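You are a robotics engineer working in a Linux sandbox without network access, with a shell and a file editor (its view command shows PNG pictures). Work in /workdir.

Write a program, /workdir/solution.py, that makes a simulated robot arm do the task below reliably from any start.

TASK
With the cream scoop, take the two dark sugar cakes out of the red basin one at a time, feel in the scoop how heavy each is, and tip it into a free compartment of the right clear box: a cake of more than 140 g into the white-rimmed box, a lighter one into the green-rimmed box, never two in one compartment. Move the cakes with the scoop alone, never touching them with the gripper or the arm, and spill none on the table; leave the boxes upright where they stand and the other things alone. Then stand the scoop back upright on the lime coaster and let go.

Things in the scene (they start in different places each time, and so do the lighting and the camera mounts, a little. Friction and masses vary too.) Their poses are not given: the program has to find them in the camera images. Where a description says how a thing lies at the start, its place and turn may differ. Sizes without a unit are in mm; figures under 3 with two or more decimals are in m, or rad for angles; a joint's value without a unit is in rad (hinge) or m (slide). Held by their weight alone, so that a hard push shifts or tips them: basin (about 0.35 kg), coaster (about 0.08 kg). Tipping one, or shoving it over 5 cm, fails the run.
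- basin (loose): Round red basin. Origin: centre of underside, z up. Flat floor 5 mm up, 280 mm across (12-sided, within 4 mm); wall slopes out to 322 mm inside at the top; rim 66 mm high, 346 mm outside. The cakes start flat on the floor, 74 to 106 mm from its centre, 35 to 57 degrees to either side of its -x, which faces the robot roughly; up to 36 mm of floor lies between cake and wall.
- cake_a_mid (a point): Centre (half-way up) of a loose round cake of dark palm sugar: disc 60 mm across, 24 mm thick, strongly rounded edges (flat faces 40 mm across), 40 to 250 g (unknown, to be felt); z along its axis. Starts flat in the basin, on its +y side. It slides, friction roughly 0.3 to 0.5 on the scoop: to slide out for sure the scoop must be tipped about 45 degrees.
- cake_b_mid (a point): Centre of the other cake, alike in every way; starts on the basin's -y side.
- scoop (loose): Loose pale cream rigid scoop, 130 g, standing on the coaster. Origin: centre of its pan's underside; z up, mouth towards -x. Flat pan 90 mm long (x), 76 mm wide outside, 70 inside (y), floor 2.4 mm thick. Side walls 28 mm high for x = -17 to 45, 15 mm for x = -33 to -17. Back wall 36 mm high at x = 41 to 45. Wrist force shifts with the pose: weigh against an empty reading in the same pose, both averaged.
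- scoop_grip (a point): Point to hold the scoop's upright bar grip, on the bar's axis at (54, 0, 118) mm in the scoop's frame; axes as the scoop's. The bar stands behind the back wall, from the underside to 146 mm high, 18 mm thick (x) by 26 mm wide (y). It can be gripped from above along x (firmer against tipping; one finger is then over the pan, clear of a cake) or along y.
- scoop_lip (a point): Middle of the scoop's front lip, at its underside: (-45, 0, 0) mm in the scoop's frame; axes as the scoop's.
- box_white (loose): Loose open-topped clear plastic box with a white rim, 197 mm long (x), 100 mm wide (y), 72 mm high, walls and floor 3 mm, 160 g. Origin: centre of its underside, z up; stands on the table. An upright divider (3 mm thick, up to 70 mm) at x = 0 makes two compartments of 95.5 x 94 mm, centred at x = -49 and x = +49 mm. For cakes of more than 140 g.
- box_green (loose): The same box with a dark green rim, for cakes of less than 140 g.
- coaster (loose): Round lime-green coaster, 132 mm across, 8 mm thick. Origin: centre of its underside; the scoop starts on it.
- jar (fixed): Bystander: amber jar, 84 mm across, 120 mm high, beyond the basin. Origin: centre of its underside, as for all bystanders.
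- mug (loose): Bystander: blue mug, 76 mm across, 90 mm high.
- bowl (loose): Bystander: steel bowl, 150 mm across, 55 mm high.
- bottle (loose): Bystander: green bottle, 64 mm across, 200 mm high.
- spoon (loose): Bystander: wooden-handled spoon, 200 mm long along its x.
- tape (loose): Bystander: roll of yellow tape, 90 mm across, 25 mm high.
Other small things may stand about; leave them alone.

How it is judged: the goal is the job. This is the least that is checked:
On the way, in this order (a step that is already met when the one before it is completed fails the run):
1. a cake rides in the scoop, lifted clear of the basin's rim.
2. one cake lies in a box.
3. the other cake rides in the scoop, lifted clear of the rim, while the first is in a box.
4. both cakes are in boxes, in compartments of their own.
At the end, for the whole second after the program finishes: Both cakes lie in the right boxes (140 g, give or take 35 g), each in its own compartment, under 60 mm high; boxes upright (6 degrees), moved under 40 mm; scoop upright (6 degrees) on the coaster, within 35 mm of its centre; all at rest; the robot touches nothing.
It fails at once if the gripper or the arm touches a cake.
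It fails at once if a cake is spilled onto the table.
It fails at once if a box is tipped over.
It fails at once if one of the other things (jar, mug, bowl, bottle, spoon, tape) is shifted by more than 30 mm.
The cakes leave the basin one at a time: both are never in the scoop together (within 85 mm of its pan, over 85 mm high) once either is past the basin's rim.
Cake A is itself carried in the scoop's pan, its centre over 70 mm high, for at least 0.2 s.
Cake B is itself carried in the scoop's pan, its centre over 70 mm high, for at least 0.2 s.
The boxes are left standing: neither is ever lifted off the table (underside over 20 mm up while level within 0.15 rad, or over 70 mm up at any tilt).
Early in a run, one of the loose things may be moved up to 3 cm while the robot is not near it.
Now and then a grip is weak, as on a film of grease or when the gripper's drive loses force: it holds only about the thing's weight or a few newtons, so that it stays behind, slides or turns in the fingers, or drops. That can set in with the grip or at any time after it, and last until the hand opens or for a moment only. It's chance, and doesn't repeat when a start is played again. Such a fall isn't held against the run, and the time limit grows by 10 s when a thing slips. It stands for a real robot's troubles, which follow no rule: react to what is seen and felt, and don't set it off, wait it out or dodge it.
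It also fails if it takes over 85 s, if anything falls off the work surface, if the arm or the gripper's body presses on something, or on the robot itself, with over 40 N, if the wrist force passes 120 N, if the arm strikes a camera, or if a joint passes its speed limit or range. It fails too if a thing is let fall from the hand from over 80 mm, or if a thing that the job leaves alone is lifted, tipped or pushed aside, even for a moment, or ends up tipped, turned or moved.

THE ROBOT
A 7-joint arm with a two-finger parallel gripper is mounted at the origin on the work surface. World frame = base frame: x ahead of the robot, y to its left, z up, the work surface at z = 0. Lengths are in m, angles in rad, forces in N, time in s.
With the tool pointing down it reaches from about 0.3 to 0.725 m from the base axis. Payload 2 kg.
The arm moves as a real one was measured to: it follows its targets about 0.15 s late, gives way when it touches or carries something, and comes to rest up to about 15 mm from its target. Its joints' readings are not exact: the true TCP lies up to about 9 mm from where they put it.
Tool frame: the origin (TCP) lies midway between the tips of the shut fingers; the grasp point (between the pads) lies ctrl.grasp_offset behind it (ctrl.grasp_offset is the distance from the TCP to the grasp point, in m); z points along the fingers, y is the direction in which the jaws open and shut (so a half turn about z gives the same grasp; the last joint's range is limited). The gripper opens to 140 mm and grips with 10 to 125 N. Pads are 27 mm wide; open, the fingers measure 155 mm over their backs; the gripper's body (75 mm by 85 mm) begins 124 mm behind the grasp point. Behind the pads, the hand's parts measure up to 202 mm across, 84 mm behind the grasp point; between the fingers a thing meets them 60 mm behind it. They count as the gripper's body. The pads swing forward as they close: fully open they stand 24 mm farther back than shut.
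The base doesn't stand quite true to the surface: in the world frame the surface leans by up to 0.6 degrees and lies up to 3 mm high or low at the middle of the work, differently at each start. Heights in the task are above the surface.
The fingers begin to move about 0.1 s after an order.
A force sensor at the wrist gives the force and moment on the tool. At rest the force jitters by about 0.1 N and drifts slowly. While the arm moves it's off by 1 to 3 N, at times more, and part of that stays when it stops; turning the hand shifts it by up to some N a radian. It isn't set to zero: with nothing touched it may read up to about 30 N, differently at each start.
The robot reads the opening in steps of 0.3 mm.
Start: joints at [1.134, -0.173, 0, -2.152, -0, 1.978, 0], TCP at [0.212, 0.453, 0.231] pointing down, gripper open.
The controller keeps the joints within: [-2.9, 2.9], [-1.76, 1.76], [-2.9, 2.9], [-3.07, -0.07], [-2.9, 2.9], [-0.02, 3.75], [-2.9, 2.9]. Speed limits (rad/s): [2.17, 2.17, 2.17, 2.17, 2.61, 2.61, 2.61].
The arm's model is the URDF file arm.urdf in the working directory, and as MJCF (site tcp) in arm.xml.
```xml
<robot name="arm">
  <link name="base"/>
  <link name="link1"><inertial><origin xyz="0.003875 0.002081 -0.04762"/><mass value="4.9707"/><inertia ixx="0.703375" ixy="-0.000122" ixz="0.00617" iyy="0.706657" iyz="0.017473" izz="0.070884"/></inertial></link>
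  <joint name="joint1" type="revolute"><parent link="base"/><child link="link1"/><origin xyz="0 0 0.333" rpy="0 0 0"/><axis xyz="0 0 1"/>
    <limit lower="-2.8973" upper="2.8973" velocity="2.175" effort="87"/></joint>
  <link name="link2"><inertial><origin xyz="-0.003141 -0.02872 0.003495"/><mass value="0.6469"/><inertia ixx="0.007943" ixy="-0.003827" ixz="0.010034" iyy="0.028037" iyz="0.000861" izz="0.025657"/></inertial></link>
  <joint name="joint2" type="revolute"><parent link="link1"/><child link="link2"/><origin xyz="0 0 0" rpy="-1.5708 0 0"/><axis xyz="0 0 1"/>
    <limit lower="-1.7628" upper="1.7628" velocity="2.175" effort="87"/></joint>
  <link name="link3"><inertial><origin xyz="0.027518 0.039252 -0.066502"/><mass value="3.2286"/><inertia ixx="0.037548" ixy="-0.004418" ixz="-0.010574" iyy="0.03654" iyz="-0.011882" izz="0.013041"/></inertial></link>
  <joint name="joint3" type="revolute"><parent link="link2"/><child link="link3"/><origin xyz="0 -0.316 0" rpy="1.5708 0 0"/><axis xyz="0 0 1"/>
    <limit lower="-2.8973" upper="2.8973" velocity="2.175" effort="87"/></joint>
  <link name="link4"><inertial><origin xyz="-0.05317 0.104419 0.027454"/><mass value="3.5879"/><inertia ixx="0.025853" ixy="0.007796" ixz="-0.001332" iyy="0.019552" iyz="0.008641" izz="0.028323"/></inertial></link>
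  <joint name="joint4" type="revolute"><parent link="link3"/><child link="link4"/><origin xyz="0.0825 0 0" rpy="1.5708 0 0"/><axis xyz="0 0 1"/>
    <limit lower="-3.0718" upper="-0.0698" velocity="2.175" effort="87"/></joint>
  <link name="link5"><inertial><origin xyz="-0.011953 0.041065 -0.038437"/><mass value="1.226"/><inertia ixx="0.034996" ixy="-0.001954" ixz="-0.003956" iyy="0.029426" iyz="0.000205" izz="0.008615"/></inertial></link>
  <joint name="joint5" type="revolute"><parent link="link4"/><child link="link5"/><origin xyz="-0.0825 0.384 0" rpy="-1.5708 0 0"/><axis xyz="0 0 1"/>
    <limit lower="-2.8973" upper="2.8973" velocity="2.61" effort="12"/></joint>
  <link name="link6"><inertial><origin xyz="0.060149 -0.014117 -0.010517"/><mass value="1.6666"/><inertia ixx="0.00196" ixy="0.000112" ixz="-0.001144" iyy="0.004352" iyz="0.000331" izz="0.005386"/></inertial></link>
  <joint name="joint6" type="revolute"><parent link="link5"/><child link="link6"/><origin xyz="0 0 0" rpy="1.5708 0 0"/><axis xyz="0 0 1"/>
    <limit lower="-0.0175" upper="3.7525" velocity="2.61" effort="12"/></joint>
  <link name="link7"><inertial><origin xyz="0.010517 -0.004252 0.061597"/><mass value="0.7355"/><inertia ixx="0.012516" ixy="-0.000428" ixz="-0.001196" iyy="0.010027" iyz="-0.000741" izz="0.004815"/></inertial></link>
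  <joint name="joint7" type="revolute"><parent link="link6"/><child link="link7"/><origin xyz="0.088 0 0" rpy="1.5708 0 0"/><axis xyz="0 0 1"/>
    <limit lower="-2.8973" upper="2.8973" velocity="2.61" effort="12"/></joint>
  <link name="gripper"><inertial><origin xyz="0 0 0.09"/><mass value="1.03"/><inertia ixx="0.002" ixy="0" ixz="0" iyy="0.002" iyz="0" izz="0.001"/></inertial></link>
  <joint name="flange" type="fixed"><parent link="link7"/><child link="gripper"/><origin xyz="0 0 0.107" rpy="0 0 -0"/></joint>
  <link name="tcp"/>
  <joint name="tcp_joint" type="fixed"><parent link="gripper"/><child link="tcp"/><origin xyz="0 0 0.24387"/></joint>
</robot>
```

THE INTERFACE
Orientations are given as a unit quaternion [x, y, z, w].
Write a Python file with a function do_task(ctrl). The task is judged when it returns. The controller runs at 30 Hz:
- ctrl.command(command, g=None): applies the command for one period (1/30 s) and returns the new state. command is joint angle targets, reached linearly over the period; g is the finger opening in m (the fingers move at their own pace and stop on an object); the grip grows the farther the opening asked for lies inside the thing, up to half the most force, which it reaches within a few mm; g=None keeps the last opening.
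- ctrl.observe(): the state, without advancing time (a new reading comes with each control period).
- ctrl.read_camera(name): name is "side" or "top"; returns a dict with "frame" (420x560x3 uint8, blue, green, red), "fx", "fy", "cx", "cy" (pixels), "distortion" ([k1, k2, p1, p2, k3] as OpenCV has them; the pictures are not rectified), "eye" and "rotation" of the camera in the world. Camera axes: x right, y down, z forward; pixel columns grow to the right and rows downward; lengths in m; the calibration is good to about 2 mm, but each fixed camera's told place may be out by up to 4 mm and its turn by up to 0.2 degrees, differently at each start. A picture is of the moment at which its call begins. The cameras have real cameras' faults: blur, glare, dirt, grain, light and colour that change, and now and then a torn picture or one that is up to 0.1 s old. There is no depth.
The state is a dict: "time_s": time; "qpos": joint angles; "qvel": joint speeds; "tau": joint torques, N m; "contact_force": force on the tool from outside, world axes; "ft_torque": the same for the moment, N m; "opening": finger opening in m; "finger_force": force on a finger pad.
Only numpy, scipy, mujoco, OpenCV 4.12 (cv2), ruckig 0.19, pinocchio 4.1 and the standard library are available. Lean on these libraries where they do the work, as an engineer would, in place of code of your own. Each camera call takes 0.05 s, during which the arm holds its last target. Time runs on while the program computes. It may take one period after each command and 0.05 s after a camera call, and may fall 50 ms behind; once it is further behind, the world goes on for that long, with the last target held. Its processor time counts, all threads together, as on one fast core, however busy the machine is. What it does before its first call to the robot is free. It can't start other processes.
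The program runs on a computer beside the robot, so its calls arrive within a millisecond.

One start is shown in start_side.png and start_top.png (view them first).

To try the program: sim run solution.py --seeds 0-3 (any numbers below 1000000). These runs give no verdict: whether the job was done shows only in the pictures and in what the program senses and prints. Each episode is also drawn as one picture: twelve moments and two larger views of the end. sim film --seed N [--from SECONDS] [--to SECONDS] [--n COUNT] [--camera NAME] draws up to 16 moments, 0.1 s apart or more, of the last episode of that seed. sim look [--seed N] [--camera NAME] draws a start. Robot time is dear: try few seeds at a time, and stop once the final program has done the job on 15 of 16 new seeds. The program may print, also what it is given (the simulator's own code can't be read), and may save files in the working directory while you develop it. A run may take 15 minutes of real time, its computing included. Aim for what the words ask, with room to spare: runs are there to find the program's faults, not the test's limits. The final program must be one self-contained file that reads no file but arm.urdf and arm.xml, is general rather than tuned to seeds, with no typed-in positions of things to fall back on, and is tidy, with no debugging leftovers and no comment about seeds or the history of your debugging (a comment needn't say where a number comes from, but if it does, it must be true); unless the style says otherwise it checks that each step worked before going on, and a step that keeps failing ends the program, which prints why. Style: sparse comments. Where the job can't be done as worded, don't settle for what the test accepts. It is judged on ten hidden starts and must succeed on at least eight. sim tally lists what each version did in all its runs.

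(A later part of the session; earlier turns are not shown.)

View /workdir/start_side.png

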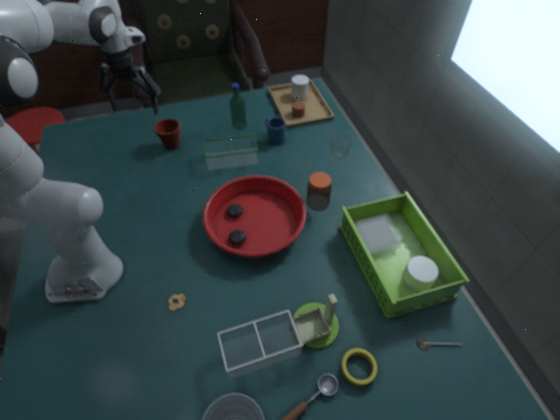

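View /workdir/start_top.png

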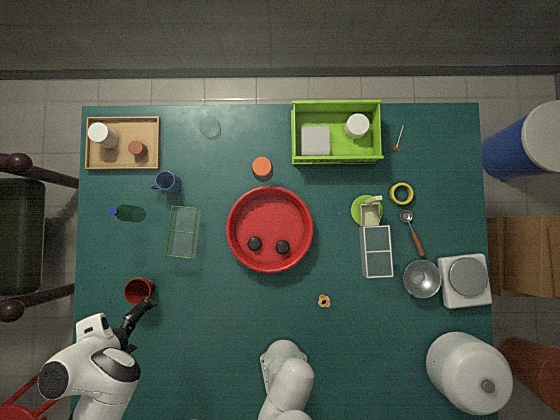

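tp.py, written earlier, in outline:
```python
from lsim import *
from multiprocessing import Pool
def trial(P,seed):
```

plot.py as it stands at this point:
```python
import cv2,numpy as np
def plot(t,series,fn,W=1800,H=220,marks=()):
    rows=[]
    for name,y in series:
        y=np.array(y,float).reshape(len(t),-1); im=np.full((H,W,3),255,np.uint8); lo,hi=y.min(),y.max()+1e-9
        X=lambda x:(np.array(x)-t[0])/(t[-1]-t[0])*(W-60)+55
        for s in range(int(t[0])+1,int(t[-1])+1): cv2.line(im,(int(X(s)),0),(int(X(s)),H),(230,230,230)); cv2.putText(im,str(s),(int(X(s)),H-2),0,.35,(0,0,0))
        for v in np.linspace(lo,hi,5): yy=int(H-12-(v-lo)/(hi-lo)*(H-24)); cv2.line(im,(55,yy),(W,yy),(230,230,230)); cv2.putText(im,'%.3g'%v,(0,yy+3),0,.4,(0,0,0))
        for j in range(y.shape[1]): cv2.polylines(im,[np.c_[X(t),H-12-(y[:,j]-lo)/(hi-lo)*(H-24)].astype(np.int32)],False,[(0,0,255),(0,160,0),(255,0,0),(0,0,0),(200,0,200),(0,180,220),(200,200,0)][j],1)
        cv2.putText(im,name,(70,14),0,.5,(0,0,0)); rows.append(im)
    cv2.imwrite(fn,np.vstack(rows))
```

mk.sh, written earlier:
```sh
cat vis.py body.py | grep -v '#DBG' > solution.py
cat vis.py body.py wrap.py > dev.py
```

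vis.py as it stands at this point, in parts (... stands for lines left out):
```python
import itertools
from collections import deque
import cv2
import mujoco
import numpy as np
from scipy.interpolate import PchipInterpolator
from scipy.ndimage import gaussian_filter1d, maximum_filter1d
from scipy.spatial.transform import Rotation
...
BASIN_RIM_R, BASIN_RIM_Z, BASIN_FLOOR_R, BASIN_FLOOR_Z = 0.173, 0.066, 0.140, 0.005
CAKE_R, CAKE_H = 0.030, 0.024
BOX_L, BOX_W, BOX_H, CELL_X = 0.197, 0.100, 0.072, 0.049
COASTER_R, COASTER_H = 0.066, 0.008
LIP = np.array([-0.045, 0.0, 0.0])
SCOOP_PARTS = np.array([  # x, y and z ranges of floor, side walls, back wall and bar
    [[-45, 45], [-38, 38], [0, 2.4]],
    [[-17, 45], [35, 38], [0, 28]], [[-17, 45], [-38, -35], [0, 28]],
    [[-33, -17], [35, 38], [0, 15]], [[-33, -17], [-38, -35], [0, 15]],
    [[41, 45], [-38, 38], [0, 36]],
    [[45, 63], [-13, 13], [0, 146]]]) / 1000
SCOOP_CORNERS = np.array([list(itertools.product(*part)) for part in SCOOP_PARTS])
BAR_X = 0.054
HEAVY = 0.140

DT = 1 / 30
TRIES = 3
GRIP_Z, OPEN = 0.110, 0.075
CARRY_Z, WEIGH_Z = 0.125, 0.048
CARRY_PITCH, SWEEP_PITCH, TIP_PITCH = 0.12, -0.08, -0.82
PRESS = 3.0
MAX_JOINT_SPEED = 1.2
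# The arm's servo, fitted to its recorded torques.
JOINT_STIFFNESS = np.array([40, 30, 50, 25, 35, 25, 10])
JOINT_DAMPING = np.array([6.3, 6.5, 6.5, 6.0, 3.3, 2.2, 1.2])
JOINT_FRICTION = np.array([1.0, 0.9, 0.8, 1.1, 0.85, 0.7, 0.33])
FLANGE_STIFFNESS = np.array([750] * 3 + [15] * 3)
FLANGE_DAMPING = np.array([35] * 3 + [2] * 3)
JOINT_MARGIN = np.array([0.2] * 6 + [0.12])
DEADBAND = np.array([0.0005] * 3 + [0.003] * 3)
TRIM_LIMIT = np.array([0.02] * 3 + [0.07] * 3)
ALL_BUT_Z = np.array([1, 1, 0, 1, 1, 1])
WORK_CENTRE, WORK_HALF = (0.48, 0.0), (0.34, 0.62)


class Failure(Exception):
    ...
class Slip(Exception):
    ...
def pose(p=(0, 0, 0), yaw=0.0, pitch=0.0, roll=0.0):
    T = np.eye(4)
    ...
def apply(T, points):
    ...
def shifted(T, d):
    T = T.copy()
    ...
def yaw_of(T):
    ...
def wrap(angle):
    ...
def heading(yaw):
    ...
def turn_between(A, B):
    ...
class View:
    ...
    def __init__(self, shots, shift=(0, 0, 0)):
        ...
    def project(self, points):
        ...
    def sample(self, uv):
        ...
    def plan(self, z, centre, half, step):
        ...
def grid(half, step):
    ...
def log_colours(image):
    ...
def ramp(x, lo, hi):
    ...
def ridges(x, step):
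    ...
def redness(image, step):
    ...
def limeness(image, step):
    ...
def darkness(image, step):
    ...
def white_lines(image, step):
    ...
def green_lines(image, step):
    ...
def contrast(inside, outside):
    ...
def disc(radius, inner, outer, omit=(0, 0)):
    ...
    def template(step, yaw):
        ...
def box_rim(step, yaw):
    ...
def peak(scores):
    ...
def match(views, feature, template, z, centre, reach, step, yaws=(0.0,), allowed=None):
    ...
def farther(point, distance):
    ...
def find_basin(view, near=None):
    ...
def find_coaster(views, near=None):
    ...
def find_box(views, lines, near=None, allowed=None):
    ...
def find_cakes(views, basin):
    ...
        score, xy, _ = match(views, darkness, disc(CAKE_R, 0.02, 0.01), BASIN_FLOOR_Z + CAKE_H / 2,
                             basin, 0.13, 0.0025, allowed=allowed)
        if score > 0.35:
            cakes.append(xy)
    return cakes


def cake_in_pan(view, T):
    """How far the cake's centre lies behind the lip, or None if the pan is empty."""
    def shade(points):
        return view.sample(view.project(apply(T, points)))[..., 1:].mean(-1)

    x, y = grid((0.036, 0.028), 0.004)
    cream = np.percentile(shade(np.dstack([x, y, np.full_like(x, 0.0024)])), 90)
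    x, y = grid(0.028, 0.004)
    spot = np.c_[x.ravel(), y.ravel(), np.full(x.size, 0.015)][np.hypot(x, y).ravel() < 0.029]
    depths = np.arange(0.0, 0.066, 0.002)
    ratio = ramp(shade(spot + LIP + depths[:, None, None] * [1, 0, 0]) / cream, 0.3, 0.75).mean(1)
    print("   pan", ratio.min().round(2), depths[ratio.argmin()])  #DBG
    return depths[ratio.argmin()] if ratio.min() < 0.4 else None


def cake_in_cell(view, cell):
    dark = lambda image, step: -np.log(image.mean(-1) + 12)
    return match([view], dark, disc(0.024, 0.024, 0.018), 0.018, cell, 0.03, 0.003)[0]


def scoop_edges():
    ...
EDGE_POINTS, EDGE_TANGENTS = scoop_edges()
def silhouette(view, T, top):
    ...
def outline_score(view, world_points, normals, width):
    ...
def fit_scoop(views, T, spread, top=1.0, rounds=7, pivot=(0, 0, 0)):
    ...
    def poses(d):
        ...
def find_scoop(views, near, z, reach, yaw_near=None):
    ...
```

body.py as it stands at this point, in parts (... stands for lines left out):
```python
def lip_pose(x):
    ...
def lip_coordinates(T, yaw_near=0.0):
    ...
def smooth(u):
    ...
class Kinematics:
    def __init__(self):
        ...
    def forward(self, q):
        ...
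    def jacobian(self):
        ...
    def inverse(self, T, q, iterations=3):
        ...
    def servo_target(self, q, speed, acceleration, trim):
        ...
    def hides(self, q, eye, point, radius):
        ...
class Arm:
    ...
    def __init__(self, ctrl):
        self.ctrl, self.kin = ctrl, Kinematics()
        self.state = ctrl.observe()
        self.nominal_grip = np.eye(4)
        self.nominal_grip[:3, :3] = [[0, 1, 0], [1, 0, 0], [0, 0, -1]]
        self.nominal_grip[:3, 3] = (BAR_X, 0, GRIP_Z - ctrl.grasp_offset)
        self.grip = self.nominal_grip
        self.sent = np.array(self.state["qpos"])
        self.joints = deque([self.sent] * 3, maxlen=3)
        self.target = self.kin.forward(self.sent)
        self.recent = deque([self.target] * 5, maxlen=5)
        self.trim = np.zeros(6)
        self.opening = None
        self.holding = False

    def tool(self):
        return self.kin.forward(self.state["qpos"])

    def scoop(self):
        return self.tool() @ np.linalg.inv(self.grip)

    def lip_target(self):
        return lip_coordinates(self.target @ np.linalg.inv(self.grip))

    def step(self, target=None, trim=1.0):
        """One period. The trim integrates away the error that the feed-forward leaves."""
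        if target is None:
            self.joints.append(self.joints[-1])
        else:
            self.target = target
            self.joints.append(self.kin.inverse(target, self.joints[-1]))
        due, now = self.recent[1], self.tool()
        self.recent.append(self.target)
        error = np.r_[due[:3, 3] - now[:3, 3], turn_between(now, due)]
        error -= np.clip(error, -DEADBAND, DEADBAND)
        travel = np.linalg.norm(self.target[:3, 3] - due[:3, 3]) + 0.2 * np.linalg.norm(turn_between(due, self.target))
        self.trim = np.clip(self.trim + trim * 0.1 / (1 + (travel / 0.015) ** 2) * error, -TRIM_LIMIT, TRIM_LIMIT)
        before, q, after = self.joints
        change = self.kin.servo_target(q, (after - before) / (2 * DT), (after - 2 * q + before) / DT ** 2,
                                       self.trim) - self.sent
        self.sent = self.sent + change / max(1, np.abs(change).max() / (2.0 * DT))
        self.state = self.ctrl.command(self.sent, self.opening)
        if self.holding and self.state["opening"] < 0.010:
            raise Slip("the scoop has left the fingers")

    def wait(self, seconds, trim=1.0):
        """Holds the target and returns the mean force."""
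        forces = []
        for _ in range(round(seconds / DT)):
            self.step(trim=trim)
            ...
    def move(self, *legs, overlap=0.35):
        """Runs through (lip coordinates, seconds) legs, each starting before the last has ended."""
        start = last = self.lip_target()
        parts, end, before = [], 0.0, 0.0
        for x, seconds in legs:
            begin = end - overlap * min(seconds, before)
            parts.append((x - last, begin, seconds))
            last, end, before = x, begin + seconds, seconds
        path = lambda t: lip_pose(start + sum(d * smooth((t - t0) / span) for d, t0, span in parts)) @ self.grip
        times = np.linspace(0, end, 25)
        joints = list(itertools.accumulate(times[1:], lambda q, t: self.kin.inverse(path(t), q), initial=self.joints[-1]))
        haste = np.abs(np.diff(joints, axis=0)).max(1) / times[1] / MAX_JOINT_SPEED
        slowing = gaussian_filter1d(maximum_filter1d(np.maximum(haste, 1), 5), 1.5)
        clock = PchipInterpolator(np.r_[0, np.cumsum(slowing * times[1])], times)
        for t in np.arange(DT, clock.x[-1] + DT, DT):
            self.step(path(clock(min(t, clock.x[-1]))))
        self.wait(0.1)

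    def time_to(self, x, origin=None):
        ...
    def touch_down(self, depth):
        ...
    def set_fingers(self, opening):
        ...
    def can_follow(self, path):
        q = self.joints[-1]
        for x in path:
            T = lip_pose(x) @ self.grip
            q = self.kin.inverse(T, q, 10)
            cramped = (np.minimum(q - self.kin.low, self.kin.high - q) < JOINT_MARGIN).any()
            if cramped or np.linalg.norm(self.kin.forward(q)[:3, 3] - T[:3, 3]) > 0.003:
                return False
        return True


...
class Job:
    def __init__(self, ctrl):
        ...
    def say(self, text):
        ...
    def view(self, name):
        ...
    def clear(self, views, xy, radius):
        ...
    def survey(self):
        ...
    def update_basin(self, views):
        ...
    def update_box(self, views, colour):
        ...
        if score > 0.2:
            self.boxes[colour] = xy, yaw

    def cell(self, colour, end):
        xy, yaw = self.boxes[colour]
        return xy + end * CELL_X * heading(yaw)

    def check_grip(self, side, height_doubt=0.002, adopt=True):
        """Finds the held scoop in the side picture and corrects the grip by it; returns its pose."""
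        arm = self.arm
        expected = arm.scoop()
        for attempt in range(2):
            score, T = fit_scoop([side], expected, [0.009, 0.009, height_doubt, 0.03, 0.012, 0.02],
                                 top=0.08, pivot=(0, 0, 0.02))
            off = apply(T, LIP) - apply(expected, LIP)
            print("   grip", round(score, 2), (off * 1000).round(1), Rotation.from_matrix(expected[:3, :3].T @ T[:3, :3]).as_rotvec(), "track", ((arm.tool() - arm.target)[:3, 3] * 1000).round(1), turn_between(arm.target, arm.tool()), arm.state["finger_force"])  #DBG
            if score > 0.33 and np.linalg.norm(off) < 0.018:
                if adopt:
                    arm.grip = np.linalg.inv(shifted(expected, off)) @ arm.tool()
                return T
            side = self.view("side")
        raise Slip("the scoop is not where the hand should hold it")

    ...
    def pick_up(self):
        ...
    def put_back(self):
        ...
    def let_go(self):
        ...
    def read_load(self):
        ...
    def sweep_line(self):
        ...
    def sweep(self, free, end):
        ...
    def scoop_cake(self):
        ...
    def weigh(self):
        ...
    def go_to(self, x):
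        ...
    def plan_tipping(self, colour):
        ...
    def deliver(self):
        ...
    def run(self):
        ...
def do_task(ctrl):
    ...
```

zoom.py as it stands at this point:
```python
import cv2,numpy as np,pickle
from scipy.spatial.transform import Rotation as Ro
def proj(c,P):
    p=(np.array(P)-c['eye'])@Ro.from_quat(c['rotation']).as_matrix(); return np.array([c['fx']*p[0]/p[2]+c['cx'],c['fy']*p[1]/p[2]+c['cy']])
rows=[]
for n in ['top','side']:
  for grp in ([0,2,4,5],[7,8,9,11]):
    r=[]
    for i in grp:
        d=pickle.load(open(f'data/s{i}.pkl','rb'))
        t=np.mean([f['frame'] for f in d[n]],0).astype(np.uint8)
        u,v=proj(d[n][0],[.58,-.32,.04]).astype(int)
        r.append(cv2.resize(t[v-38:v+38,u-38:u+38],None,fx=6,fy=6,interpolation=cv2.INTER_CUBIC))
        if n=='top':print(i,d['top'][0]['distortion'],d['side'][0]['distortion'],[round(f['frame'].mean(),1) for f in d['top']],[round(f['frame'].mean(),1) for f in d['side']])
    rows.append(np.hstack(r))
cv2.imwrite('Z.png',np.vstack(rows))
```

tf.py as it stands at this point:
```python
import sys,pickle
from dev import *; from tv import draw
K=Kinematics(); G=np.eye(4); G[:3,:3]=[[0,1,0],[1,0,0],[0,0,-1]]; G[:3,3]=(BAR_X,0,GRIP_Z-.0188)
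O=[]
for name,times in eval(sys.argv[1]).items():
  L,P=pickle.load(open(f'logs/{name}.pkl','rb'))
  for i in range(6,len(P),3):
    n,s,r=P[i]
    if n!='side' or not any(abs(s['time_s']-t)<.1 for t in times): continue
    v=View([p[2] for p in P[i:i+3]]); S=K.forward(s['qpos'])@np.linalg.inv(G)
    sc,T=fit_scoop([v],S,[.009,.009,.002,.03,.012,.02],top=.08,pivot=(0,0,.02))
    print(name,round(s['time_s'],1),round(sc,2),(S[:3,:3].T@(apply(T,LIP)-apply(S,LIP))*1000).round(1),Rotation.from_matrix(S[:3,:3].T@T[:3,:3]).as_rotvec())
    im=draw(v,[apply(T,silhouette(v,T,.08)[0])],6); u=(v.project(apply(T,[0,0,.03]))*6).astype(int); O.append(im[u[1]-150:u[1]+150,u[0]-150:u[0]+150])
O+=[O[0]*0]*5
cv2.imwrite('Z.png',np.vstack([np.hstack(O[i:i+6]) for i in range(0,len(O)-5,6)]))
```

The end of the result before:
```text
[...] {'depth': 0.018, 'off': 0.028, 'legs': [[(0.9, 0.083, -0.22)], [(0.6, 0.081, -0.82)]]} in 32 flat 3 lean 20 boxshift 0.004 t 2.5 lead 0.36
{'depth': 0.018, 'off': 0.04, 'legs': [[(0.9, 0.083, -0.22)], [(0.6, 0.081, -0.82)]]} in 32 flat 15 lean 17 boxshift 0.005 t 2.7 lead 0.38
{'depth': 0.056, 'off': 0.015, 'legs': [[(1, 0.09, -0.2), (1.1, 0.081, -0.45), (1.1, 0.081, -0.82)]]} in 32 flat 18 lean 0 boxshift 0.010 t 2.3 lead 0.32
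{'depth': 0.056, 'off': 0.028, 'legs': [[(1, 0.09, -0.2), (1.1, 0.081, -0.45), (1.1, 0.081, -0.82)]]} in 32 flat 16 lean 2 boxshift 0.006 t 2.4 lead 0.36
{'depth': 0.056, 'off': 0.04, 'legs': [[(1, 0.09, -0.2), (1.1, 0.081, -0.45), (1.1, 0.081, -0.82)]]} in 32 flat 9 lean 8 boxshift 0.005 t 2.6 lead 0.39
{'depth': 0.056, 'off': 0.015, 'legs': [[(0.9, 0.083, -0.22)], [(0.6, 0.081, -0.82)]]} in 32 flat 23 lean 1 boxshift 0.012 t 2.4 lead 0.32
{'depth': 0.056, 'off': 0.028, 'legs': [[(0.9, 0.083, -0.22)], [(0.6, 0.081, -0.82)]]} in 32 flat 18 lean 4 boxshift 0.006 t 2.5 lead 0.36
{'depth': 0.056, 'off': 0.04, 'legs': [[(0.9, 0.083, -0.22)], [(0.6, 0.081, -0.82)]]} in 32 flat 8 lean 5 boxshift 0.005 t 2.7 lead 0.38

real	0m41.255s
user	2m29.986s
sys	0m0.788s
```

```bash
cd /workdir; sed -i 's/^MAX_JOINT_SPEED = 1.2/MAX_JOINT_SPEED = np.array([1.2, 1.1, 1.2, 0.85, 1.2, 1.2, 1.6])/' vis.py; sed -i 's|haste = np.abs(np.diff(joints, axis=0)).max(1) / times\[1\] / MAX_JOINT_SPEED|haste = (np.abs(np.diff(joints, axis=0)) / times[1] / MAX_JOINT_SPEED).max(1)|' body.py; sh mk.sh; cat > tp2.py <<'E'
from tp import *
S=lambda z,T=1.1,b=0:[[(1,z+.006,-.2),(T,z,-.45,b/2),(T,z,-.82,b)]]
for d,off,l in [(.018,.036,S(.081)),(.018,.044,S(.081)),(.018,.052,S(.081)),(.018,.036,S(.081,2)),(.018,.036,S(.095)),(.018,.028,S(.095)),(.018,.036,S(.11)),(.010,.036,S(.081)),(.026,.036,S(.081)),(.018,.03,S(.081,1.1,.03)),
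  (.056,.015,S(.081,2)),(.056,.005,S(.081)),(.056,.02,S(.095)),(.056,.02,S(.075)),(.056,.015,[[(.9,.083,-.22)],[(.5,.081,-.55,.02)],[(.6,.085,-.82,.02)]]),(.018,.0,[[(.9,.083,-.2)],[(.35,.081,-.25,.06)],[(.8,.1,-.82,.04)]]),(.018,-.01,[[(.9,.083,-.2)],[(.3,.081,-.25,.07)],[(.8,.1,-.82,.04)]])]: run(dict(depth=d,off=off,legs=l))
E
python tp2.py
```

```text
{'depth': 0.018, 'off': 0.036, 'legs': [[(1, 0.08700000000000001, -0.2), (1.1, 0.081, -0.45, 0.0), (1.1, 0.081, -0.82, 0)]]} in 32 flat 11 lean 20 boxshift 0.005 t 2.8 lead 0.37
{'depth': 0.018, 'off': 0.044, 'legs': [[(1, 0.08700000000000001, -0.2), (1.1, 0.081, -0.45, 0.0), (1.1, 0.081, -0.82, 0)]]} in 32 flat 24 lean 8 boxshift 0.006 t 3.0 lead 0.39
{'depth': 0.018, 'off': 0.052, 'legs': [[(1, 0.08700000000000001, -0.2), (1.1, 0.081, -0.45, 0.0), (1.1, 0.081, -0.82, 0)]]} in 32 flat 29 lean 3 boxshift 0.006 t 3.2 lead 0.40
{'depth': 0.018, 'off': 0.036, 'legs': [[(1, 0.08700000000000001, -0.2), (2, 0.081, -0.45, 0.0), (2, 0.081, -0.82, 0)]]} in 32 flat 23 lean 9 boxshift 0.005 t 3.9 lead 0.36
{'depth': 0.018, 'off': 0.036, 'legs': [[(1, 0.101, -0.2), (1.1, 0.095, -0.45, 0.0), (1.1, 0.095, -0.82, 0)]]} in 32 flat 12 lean 20 boxshift 0.007 t 2.5 lead 0.31
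{'depth': 0.018, 'off': 0.028, 'legs': [[(1, 0.101, -0.2), (1.1, 0.095, -0.45, 0.0), (1.1, 0.095, -0.82, 0)]]} in 32 flat 1 lean 23 boxshift 0.008 t 2.5 lead 0.30
{'depth': 0.018, 'off': 0.036, 'legs': [[(1, 0.116, -0.2), (1.1, 0.11, -0.45, 0.0), (1.1, 0.11, -0.82, 0)]]} in 32 flat 15 lean 16 boxshift 0.008 t 2.5 lead 0.26
{'depth': 0.01, 'off': 0.036, 'legs': [[(1, 0.08700000000000001, -0.2), (1.1, 0.081, -0.45, 0.0), (1.1, 0.081, -0.82, 0)]]} in 32 flat 27 lean 5 boxshift 0.005 t 2.8 lead 0.37
{'depth': 0.026, 'off': 0.036, 'legs': [[(1, 0.08700000000000001, -0.2), (1.1, 0.081, -0.45, 0.0), (1.1, 0.081, -0.82, 0)]]} in 32 flat 1 lean 26 boxshift 0.004 t 2.8 lead 0.37
{'depth': 0.018, 'off': 0.03, 'legs': [[(1, 0.08700000000000001, -0.2), (1.1, 0.081, -0.45, 0.015), (1.1, 0.081, -0.82, 0.03)]]} in 32 flat 30 lean 2 boxshift 0.005 t 3.2 lead 0.40
{'depth': 0.056, 'off': 0.015, 'legs': [[(1, 0.08700000000000001, -0.2), (2, 0.081, -0.45, 0.0), (2, 0.081, -0.82, 0)]]} in 32 flat 17 lean 1 boxshift 0.007 t 3.8 lead 0.34
{'depth': 0.056, 'off': 0.005, 'legs': [[(1, 0.08700000000000001, -0.2), (1.1, 0.081, -0.45, 0.0), (1.1, 0.081, -0.82, 0)]]} in 32 flat 17 lean 0 boxshift 0.015 t 2.4 lead 0.31
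{'depth': 0.056, 'off': 0.02, 'legs': [[(1, 0.101, -0.2), (1.1, 0.095, -0.45, 0.0), (1.1, 0.095, -0.82, 0)]]} in 32 flat 22 lean 1 boxshift 0.009 t 2.4 lead 0.29
{'depth': 0.056, 'off': 0.02, 'legs': [[(1, 0.081, -0.2), (1.1, 0.075, -0.45, 0.0), (1.1, 0.075, -0.82, 0)]]} in 32 flat 24 lean 1 boxshift 0.007 t 2.6 lead 0.36
{'depth': 0.056, 'off': 0.015, 'legs': [[(0.9, 0.083, -0.22)], [(0.5, 0.081, -0.55, 0.02)], [(0.6, 0.085, -0.82, 0.02)]]} in 32 flat 7 lean 7 boxshift 0.004 t 3.2 lead 0.34
{'depth': 0.018, 'off': 0.0, 'legs': [[(0.9, 0.083, -0.2)], [(0.35, 0.081, -0.25, 0.06)], [(0.8, 0.1, -0.82, 0.04)]]} in 32 flat 29 lean 3 boxshift 0.006 t 3.2 lead 0.28
{'depth': 0.018, 'off': -0.01, 'legs': [[(0.9, 0.083, -0.2)], [(0.3, 0.081, -0.25, 0.07)], [(0.8, 0.1, -0.82, 0.04)]]} in 32 flat 31 lean 0 boxshift 0.012 t 3.2 lead 0.28
```

```bash
cd /workdir; cat > tp3.py <<'E'
from tp import *
import tp
S=lambda z,T=1.1,b=0:[[(1,z+.006,-.2),(T,z,-.5,b/2),(1.0,z,-.82,b)]]
for d,off,l in [(.018,.043,S(.081,1.8)),(.024,.043,S(.081,1.8)),(.018,.058,S(.081,1.8)),(.018,.066,S(.081,1.8)),(.018,.066,S(.075,1.8))]: run(dict(depth=d,off=off,legs=l))
from plot import plot
for cell,yaw in [((.459,-.31),-.5),((.4,.36),0),((.36,-.31),-1.3)]:
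  lip=cell+.043*heading(yaw); X=lambda z,p:np.r_[lip,z,yaw,p]
  s=Sim(X(.125,.1),(1.5,0),(1.5,0),.1); arm=Arm(s); Q=[]; oc=s.command
  def c(q,g=None): r=oc(q,g); Q.append(np.r_[r['qpos'],r['qvel'],q-r['qpos']]); return r
  s.command=c; arm.wait(.3); arm.move((X(.088,-.2),1),(X(.081,-.5),1.8),(X(.081,-.82),1),overlap=.5); arm.move((X(.125,0),1.6)); Q=np.array(Q); L=np.array(s.log)
  plot(L[:,0],[('q',Q[:,:7]),('qd',Q[:,7:14]),('lead',Q[:,14:]),('xy',L[:,1:3]-lip),('z',L[:,3])],f'P{abs(yaw)}.png',W=600,H=180)
cv2.imwrite('P.png',np.hstack([cv2.imread(f'P{y}.png') for y in(.5,0,1.3)]))
E
python tp3.py
```

View /workdir/P.png

```text
{'depth': 0.018, 'off': 0.043, 'legs': [[(1, 0.08700000000000001, -0.2), (1.8, 0.081, -0.5, 0.0), (1.0, 0.081, -0.82, 0)]]} in 32 flat 31 lean 1 boxshift 0.008 t 3.6 lead 0.40
{'depth': 0.024, 'off': 0.043, 'legs': [[(1, 0.08700000000000001, -0.2), (1.8, 0.081, -0.5, 0.0), (1.0, 0.081, -0.82, 0)]]} in 32 flat 26 lean 6 boxshift 0.006 t 3.6 lead 0.40
{'depth': 0.018, 'off': 0.058, 'legs': [[(1, 0.08700000000000001, -0.2), (1.8, 0.081, -0.5, 0.0), (1.0, 0.081, -0.82, 0)]]} in 32 flat 27 lean 5 boxshift 0.006 t 4.1 lead 0.40
{'depth': 0.018, 'off': 0.066, 'legs': [[(1, 0.08700000000000001, -0.2), (1.8, 0.081, -0.5, 0.0), (1.0, 0.081, -0.82, 0)]]} in 31 flat 15 lean 17 boxshift 0.032 t 4.3 lead 0.40
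{'depth': 0.018, 'off': 0.066, 'legs': [[(1, 0.081, -0.2), (1.8, 0.075, -0.5, 0.0), (1.0, 0.075, -0.82, 0)]]} in 28 flat 17 lean 12 boxshift 0.017 t 4.9 lead 0.39
```

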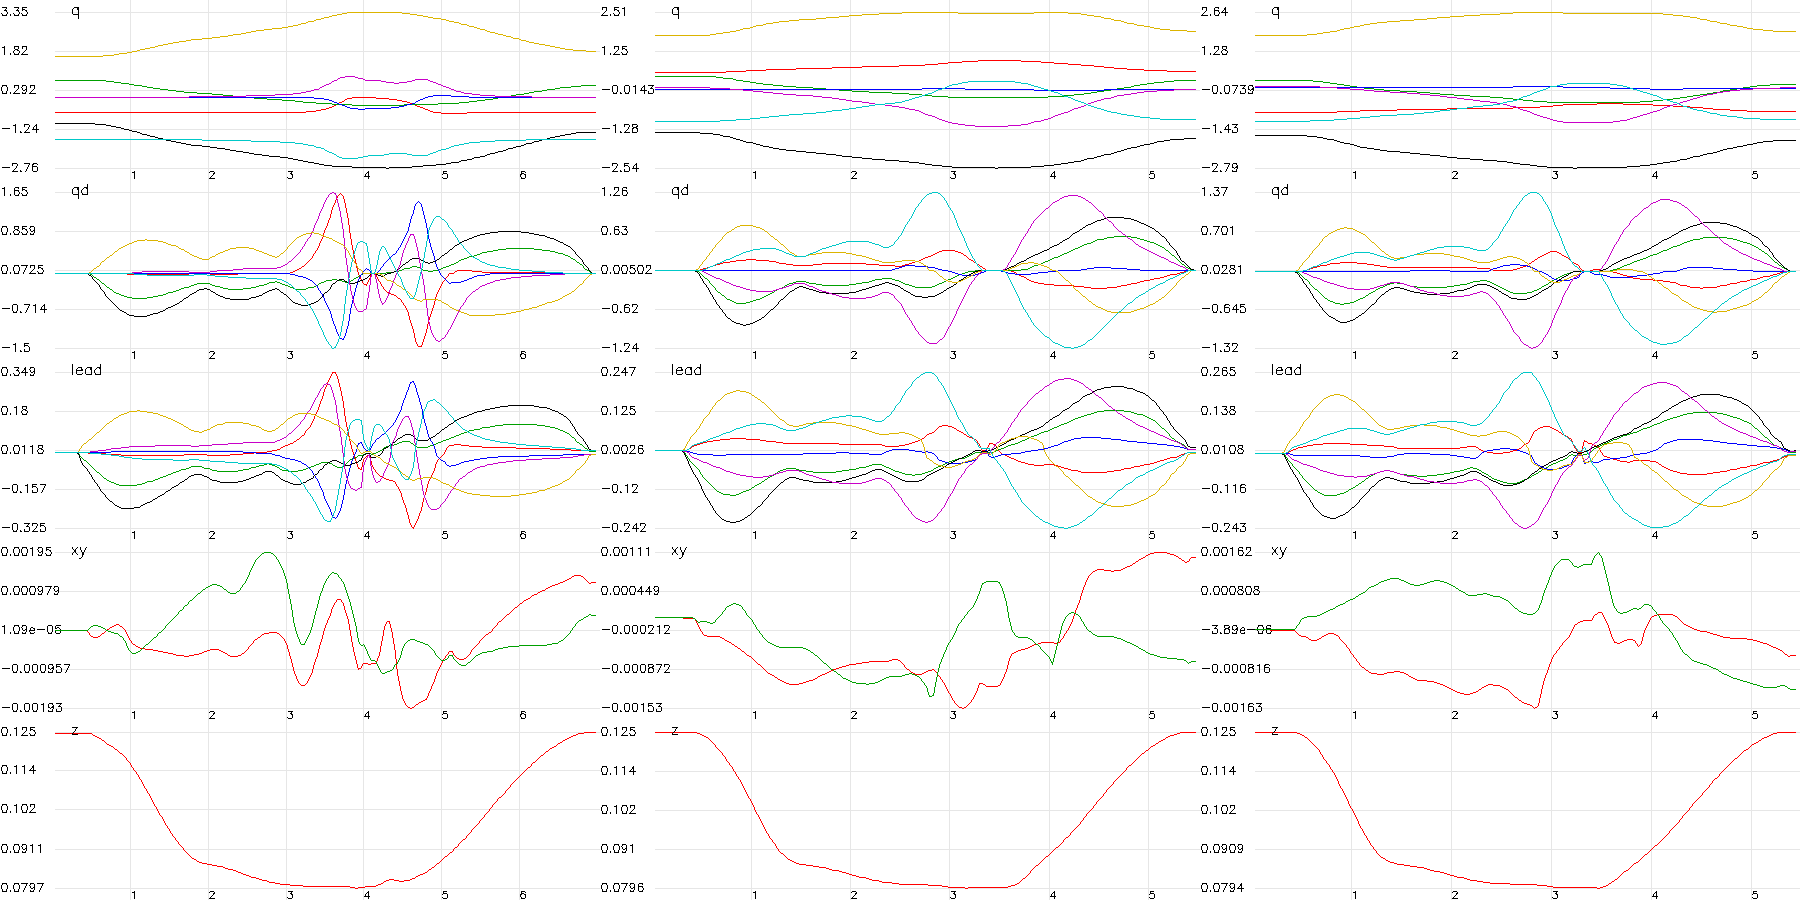

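```bash
cd /workdir; python - <<'E'
s=open('vis.py').read()
a=s.index('def cake_in_pan'); b=s.index('def cake_in_cell')
s=s[:a]+'''def cake_in_pan(view, T):
    """Score and place (behind the lip, beside the middle) of the likeliest cake in the pan."""
    places = np.mgrid[-0.006:0.058:0.002, -0.014:0.015:0.002, 0.0144:1].reshape(3, -1).T
    ring = np.c_[heading(np.arange(24) * np.pi / 12).T, np.zeros(24)]
    inside, outside = (np.log(view.sample(view.project(apply(T, LIP + places[:, None] + r * ring)))[..., 2] + 20)
                       for r in (CAKE_R - 0.005, CAKE_R + 0.007))
    scores = np.tanh((outside - inside) / 0.5).mean(1)
    return scores.max(), places[scores.argmax(), :2]


'''+s[b:]
s=s.replace("JOINT_MARGIN = np.array([0.2] * 6 + [0.12])","JOINT_MARGIN = np.array([0.2, 0.2, 0.2, 0.2, 0.2, 0.2, 0.07])")
s=s.replace("CARRY_PITCH, SWEEP_PITCH, TIP_PITCH = 0.12, -0.08, -0.82\nPRESS = 3.0","CARRY_PITCH, SWEEP_PITCH, TIP_PITCH = 0.10, -0.12, -0.80\nPRESS, SWEEP_SPEED = 2.5, 0.26")
open('vis.py','w').write(s)

s=open('body.py').read()
a=s.index('    def tool(self)'); b=s.index('    def step(')
s=s[:a]+'''    def tool(self):
        return self.kin.forward(self.state["qpos"])

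    def scoop(self, tool=None):
        return shifted((self.tool() if tool is None else tool) @ np.linalg.inv(self.grip), self.error)

    def tool_for(self, x):
        return shifted(lip_pose(x), -self.error) @ self.grip

    def lip_target(self):
        return lip_coordinates(self.scoop(self.target))

    def forget_grip(self):
        self.grip = self.nominal_grip
        self.doubt[2, :] = self.doubt[:, 2] = 0
        self.doubt[2, 2] = 0.008 ** 2

    def correct(self, off):
        """Kalman update that shares a seen offset between the arm's error and the bar's place on the pads."""
        here = self.scoop()
        self.doubt[:2, :2] += np.eye(2) * (0.002 ** 2 + (0.015 * np.linalg.norm(here[:3, 3] - self.last_seen)) ** 2)
        H = np.c_[np.eye(2), here[:2, 1]]
        gain = self.doubt @ H.T @ np.linalg.inv(H @ self.doubt @ H.T + 0.001 ** 2 * np.eye(2))
        change = gain @ off[:2]
        self.doubt -= gain @ H @ self.doubt
        self.error = self.error + (*change[:2], off[2])
        self.grip = shifted(self.grip, (0, -change[2], 0))
        self.last_seen = here[:3, 3]

'''+s[b:]
s=s.replace('''        self.grip = self.nominal_grip
        self.sent''','''        self.grip = self.nominal_grip
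        self.error = np.zeros(3)  # where the cameras see the tool, less where the joints put it
        self.doubt = np.eye(3) * 0.006 ** 2
        self.last_seen = np.r_[WORK_CENTRE, 0]
        self.sent''')
s=s.replace("lip_pose(start + sum(d * smooth((t - t0) / span) for d, t0, span in parts)) @ self.grip","self.tool_for(start + sum(d * smooth((t - t0) / span) for d, t0, span in parts))")
s=s.replace("            T = lip_pose(x) @ self.grip\n","            T = self.tool_for(x)\n")
s=s.replace('''            if cramped or np.linalg''','''            wrist_singular = q[5] > 2.8
            if cramped or wrist_singular or np.linalg''')
a=s.index('    def check_grip');
s=s[:a]+'''    def check_grip(self, side, adopt=True):
        """Finds the held scoop in the side picture and corrects the arm by it; returns its pose."""
        arm = self.arm
        expected = arm.scoop()
        for _ in range(2):
            score, T = fit_scoop([side], expected, [0.009, 0.009, 0.0, 0.025, 0.01, 0.02], top=0.08, pivot=(0, 0, 0.01))
            off = (apply(T, LIP) - apply(expected, LIP)) * (1, 1, 0)
            print("   grip", round(arm.state["time_s"], 1), round(score, 2), (off * 1000).round(1), Rotation.from_matrix(expected[:3, :3].T @ T[:3, :3]).as_rotvec(), "track", ((arm.tool() - arm.target)[:3, 3] * 1000).round(1), turn_between(arm.target, arm.tool()), "err", arm.error, arm.grip[1, 3].round(4), round(arm.state["finger_force"], 1))  #DBG
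            if score > 0.3 and np.linalg.norm(off) < 0.02:
                if adopt:
                    arm.correct(off)
                return T
            side = self.view("side")
        raise Slip("the scoop is not where the hand should hold it")

    def go_to(self, x):
        """Moves to x, by way of the carrying height if it is not close by."""
        arm = self.arm
        here = arm.lip_target()
        if np.linalg.norm(x[:2] - here[:2]) < 0.1 and here[2] > WEIGH_Z - 0.01:
            legs = [(x, arm.time_to(x))]
        else:
            up, over = np.r_[here[:2], max(here[2], CARRY_Z), here[3:]], np.r_[x[:2], CARRY_Z, x[3:]]
            legs = [(up, 0.9)] * bool(up[2] - here[2] > 0.01) + [(over, arm.time_to(over, up))]
            legs += [(x, 0.9)] * bool(CARRY_Z - x[2] > 0.01)
        arm.move(*legs, overlap=0.45)
        arm.wait(0.2)

    # ---- the scoop

    def pick_up(self):
        arm = self.arm
        arm.forget_grip()
        arm.opening = OPEN
        for _ in range(TRIES):
            hover = lip_coordinates(self.scoop) + [0, 0, 0.11, 0, 0]
            arm.move((hover, arm.time_to(hover)))
            side = self.view("side")
            score, T = find_scoop([side], self.scoop[:2, 3], self.scoop[2, 3], 0.035, yaw_of(self.scoop))
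            off = np.linalg.norm(apply(T, (BAR_X, 0, 0)) - apply(self.scoop, (BAR_X, 0, 0)))
            print("   hover", score, off)  #DBG
            if score < 0.4 or off < 0.008:
                break
            self.scoop = T
        self.update_basin([self.view("top"), side])
        grasp = lip_coordinates(self.scoop)
        arm.move((grasp, 1.0))
        arm.wait(0.25)
        arm.set_fingers(0.0)
        arm.holding = True
        if not 0.013 < arm.state["opening"] < 0.022:
            raise Slip("the fingers missed the bar")
        self.check_grip(self.view("side"))
        arm.move((np.r_[arm.lip_target()[:2], CARRY_Z, grasp[3], 0], 1.0))

    def put_back(self):
        arm = self.arm
        lip = self.coaster + (LIP[0] - 0.005) * heading(self.home_yaw)
        self.go_to(np.r_[lip, CARRY_Z, self.home_yaw, 0])
        self.check_grip(self.view("side"))
        arm.move((np.r_[lip, COASTER_H + 0.014, self.home_yaw, 0], 1.1))
        arm.touch_down(0.04)
        self.let_go()

    def let_go(self):
        arm = self.arm
        arm.holding = False
        arm.wait(0.2, trim=0)
        self.scoop = arm.scoop()
        arm.set_fingers(OPEN)
        arm.move((arm.lip_target() + [0, 0, 0.12, 0, 0], 0.9))

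    # ---- the cakes

    def read_load(self):
        """Mean downward force over one slow bob, which averages out the sensor's stickiness."""
        arm, forces = self.arm, []
        start = arm.target
        for u in np.linspace(0, 1.12, 46):
            arm.step(shifted(start, (0, 0, 0.012 * np.sin(np.pi * min(u, 1)) ** 2)), trim=0)
            forces.append(-arm.state["contact_force"][2])
        print("   load", np.mean(forces).round(3))  #DBG
        return np.mean(forces)

    def sweep_line(self, cake):
        """Lip coordinates in front of a cake and at the wall behind it."""
        out = cake - self.basin
        radial = np.arctan2(-out[1], -out[0])
        for turn in np.arange(0, 0.5, 0.05):
            yaw = radial - np.sign(radial) * turn
            ahead = -heading(yaw)
            beside = abs(out[0] * ahead[1] - out[1] * ahead[0])
            reach = np.sqrt(BASIN_FLOOR_R ** 2 - beside ** 2) - out @ ahead
            start = np.r_[cake - (CAKE_R + 0.018) * ahead, BASIN_FLOOR_Z, yaw, SWEEP_PITCH]
            end = np.r_[cake + reach * ahead, start[2:]]
            if self.arm.can_follow([start, end]):
                print("   line", out, yaw, turn)  #DBG
                return start, end
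        raise Failure("the cake lies where the scoop cannot sweep")

    def sweep(self, start, end):
        """Runs the lip along the floor, briskly, so that the cake rides up before the light basin can give way."""
        arm = self.arm
        arm.move((start + [0, 0, 0.012, 0, 0], 0.8))
        free = arm.touch_down(0.035)
        arm.wait(0.15, trim=0)
        sunk = BASIN_FLOOR_Z - apply(arm.scoop(), LIP)[2]
        print("   sunk", sunk)  #DBG
        if abs(sunk) > 0.014:
            raise Slip("the scoop touches down at the wrong height")
        arm.error[2] += sunk
        self.check_grip(self.view("side"))
        here, floor = arm.lip_target(), arm.tool()[2, 3]
        ahead = -heading(end[3])
        along = (end - here)[:2] @ ahead * ahead
        aside = (end - here)[:2] - along
        for u in np.linspace(0, 1, 14):
            arm.trim[2] += 0.00012 * np.clip(arm.state["contact_force"][2] - free[2] - PRESS, -4, 4)
            arm.step(arm.tool_for(here + np.r_[aside * smooth(1.5 * u), 0, 0, 0]), trim=ALL_BUT_Z)
        print("   aside", aside, (apply(arm.scoop(), LIP) - start[:3]).round(4), arm.state["contact_force"] - free)  #DBG
        seconds = 1.875 * np.linalg.norm(along) / SWEEP_SPEED
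        for t in np.arange(DT, seconds + 0.2, DT):
            arm.step(arm.tool_for(here + np.r_[aside + along * smooth(t / seconds), 0, 0, 0]), trim=0)
            if floor - arm.tool()[2, 3] > 0.010:
                raise Slip("the bar slides in the fingers")
        print("   swept", (apply(arm.scoop(), LIP) - end[:3]).round(4), arm.state["contact_force"] - free)  #DBG
        raised = np.r_[end[:2] - 0.006 * ahead, WEIGH_Z, end[3], CARRY_PITCH]
        arm.move((raised, 0.9), (self.scale, 1.0))
        arm.wait(0.2)

    def scoop_cake(self):
        arm = self.arm
        start, _ = self.sweep_line(self.cakes[0])
        self.scale = np.r_[start[:2], WEIGH_Z, start[3], CARRY_PITCH]
        self.go_to(self.scale)
        side = self.view("side")
        self.check_grip(side)
        self.update_basin([side])
        self.tare = self.read_load()
        start, end = self.sweep_line(self.cakes[0])
        for _ in range(TRIES):
            self.sweep(start, end)
            side = self.view("side")
            score, (depth, beside) = cake_in_pan(side, self.check_grip(side, adopt=False))
            print("   pan", score, depth, beside)  #DBG
            basin = self.basin
            self.update_basin([side])
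            print("   basin moved", self.basin - basin)  #DBG
            if score < CAKE_SEEN:
                self.say("the sweep came up empty")
                start, end = self.sweep_line(self.cakes[0])
            elif depth < 0.008:
                self.say("the cake hangs over the lip")
                start, end = self.sweep_line(self.basin - 0.11 * heading(end[3]))
            else:
                return
        raise Failure("cannot get the cake into the scoop")

    def weigh(self):
        loads = []
        while len(loads) < 1 or len(loads) < 3 and abs(self.mass - HEAVY) < 0.045 / len(loads):
            loads.append(self.read_load())
            self.mass = (np.mean(loads) - self.tare) / 9.81

    def plan_tipping(self, colour):
        """A free compartment and a path that tips into it, as square to the box as the arm allows."""
        free = sorted((end for end in (-1, 1) if (colour, end) not in self.filled),
                      key=lambda end: np.linalg.norm(self.cell(colour, end)))
        for turn, end in itertools.product((0, -0.2, 0.2, -1.57, -1.35, -0.4, 0.4, -1.1, -0.7, 0.7), free):
            yaw = self.boxes[colour][1] + turn
            lip = self.cell(colour, end) + 0.042 * heading(yaw)
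            path = [np.r_[lip, BOX_H + clearance, yaw, pitch]
                    for clearance, pitch in ((0.016, -0.2), (0.010, -0.5), (0.010, TIP_PITCH))]
            if self.arm.can_follow(path):
                return end, path
        raise Failure(f"cannot tip into the {colour} box")

    def deliver(self):
        arm = self.arm
        colour = "white" if self.mass > HEAVY else "green"
        self.say(f"the cake weighs {self.mass * 1000:.0f} g and goes into the {colour} box")
        views = self.view("top"), self.view("side")
        self.update_box(views, colour)
        score, xy = find_coaster(self.clear(views, self.coaster, 0.04) or views, self.coaster)
        if score > 0.25:
            self.coaster = xy
        end, (low, sliding, steep) = self.plan_tipping(colour)
        # With its mouth towards the robot, the hand does not hide the scoop from the side camera.
        yaw = self.boxes[colour][1]
        above = np.r_[self.cell(colour, end) + 0.02 * heading(yaw), CARRY_Z, yaw, 0.04]
        print("   tip", end, low, self.cell(colour, end), score)  #DBG
        self.go_to(above)
        self.check_grip(self.view("side"))
        for _ in range(TRIES):
            turned = np.r_[low[:2], BOX_H + 0.035, low[3], 0]
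            arm.move((turned, arm.time_to(turned)), (low, 0.8), (sliding, 1.7), (steep, 0.9), overlap=0.5)
            arm.wait(0.3)
            arm.move((np.r_[low[:2], CARRY_Z, low[3], -0.1], 1.4), (above, 1.2), overlap=0.7)
            arm.wait(0.1)
            side = self.view("side")
            score, place = cake_in_pan(side, self.check_grip(side, adopt=False))
            print("   pan after", score, place)  #DBG
            if score < CAKE_SEEN:
                self.filled.append((colour, end))
                self.update_basin([self.view("top"), side])
                return
        raise Failure("the cake does not slide out of the scoop")

    def run(self):
        self.survey()
        self.pick_up()
        while len(self.filled) < 2:
            self.scoop_cake()
            self.weigh()
            self.deliver()
        self.put_back()
        views = self.view("top"), self.view("side")
        print("   cells", [(c, e, [round(cake_in_cell(v, self.cell(c, e)), 2) for v in views]) for c in self.boxes for e in (-1, 1)])  #DBG


def do_task(ctrl):
    job = Job(ctrl)
    try:
        job.run()
        job.say("done")
    except (Failure, Slip) as reason:
        job.say(f"stopped: {reason}")
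'''
open('body.py','w').write(s)
E
sed -i 's/^HEAVY = 0.140/HEAVY = 0.140\nCAKE_SEEN = 0.5/' vis.py; sh mk.sh
sed -i 's/^    print(name,round/    print(cake_in_pan(v,T),name,round/' tf.py; python tf.py "{28032:[10.3,16.4,21,27.9,32.4,35.1,41.4,46,47,58.4,53.2,64.6,68.8,75.6,80.2,81.7],78976:[9.3,15.4,20.3,24]}" | cut -c1-75
python - <<'E' | grep -v -e survey -e line
import pickle
from dev import *
class C:
    grasp_offset=.0188
    def __init__(s,i): s.d=pickle.load(open(f'data/s{i}.pkl','rb')); s.k=0; s.q=np.array([0,.2,0,-2.1,0,2.3,-1.5])
    def observe(s): return dict(qpos=s.q,time_s=0)
    def read_camera(s,n): s.k+=1; return s.d[n][s.k%3]
import time
for i in range(12):
    j=Job(C(i)); j.survey(); o=[]
    for c in sorted(j.boxes,key=lambda c:j.boxes[c][0][1]):
        for k in range(2): e,p=j.plan_tipping(c); j.filled.append((c,e)); o.append((e,round(p[0][3]-j.boxes[c][1],2)))
    print(o)
E
```

```text
(0.1275361, array([0.056, 0.008])) 28032 10.3 0.73 [ 0.6 -9.9  0.4] [ 0.013
(0.11306315, array([0.056, 0.01 ])) 28032 16.4 0.67 [ -0.7 -10.2   0.2] [ 0
(0.854338, array([0.008, 0.004])) 28032 21.0 0.7 [  1.9 -10.    0.5] [ 0.00
(0.42631188, array([0.008, 0.004])) 28032 27.9 0.52 [ -8.4 -12.6  -1.3] [0.
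(0.04517417, array([-0.006,  0.01 ])) 28032 32.4 0.66 [ -8.9 -12.   -0.8] [
(0.14148282, array([0.056, 0.014])) 28032 35.1 0.6 [ -6.6 -12.2  -1.1] [ 0.
(0.12501223, array([-0.006,  0.01 ])) 28032 41.4 0.56 [ -8.3 -13.2   0.1] [
(0.13723312, array([0.056, 0.014])) 28032 46.0 0.58 [ -6.7 -11.8  -1.4] [0.
(0.16605817, array([0.054, 0.014])) 28032 47.0 0.55 [ -7.2 -11.7  -1.5] [ 0
(0.12444798, array([-0.006,  0.   ])) 28032 53.2 0.56 [ -9.2 -14.4   0.1] [
(0.13246648, array([0.052, 0.014])) 28032 58.4 0.59 [ -7.  -12.7  -1.2] [0.
(0.094923206, array([-0.006, -0.006])) 28032 64.6 0.55 [ -8.8 -13.7   0.1] 
(0.8392539, array([0.018, 0.004])) 28032 68.8 0.45 [ -6.7 -13.3  -1.5] [ 0.
(0.7683644, array([0.016, 0.004])) 28032 75.6 0.4 [ -0.3 -12.4   0.4] [0.01
(0.024613604, array([0.054, 0.006])) 28032 80.2 0.57 [ -1.7 -11.4  -0.2] [ 
(0.15512495, array([0.056, 0.006])) 28032 81.7 0.65 [ -0.3 -11.3   0.1] [0.
(0.13332938, array([0.056, 0.014])) 78976 9.3 0.58 [ 5.2 -1.3  0.9] [ 0.02 
(0.19096486, array([0.056, 0.014])) 78976 15.4 0.47 [ 6.3 -3.5 -0.7] [ 0.00
(0.757905, array([0.02 , 0.004])) 78976 20.3 0.52 [ 6.9 -1.5  1.8] [ 0.025 
(0.5983619, array([0.038, 0.008])) 78976 24.0 0.5 [-22.5  -4.5  -1.7] [-0.0
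[(-1, -1.57), (1, -1.57), (-1, 0.0), (1, 0.0)]
[(-1, -1.57), (1, -1.57), (-1, 0.0), (1, 0.0)]
[(-1, -1.57), (1, -1.57), (-1, 0.0), (1, 0.0)]
[(-1, -1.57), (1, -1.57), (-1, 0.0), (1, 0.0)]
[(-1, -1.57), (1, -1.57), (-1, 0.0), (1, 0.0)]
[(-1, -1.57), (1, -1.57), (-1, 0.0), (1, 0.0)]
[(-1, -1.57), (1, -1.57), (-1, 0.0), (1, 0.0)]
[(-1, -1.57), (1, -1.57), (-1, 0.0), (1, 0.0)]
[(-1, -1.57), (1, -1.57), (-1, 0.0), (1, 0.0)]
[(-1, -1.57), (1, -1.57), (-1, 0.0), (1, 0.0)]
[(-1, -1.57), (1, -1.57), (-1, 0.0), (1, 0.0)]
[(-1, -1.57), (1, -1.57), (-1, 0.0), (1, -0.2)]
```

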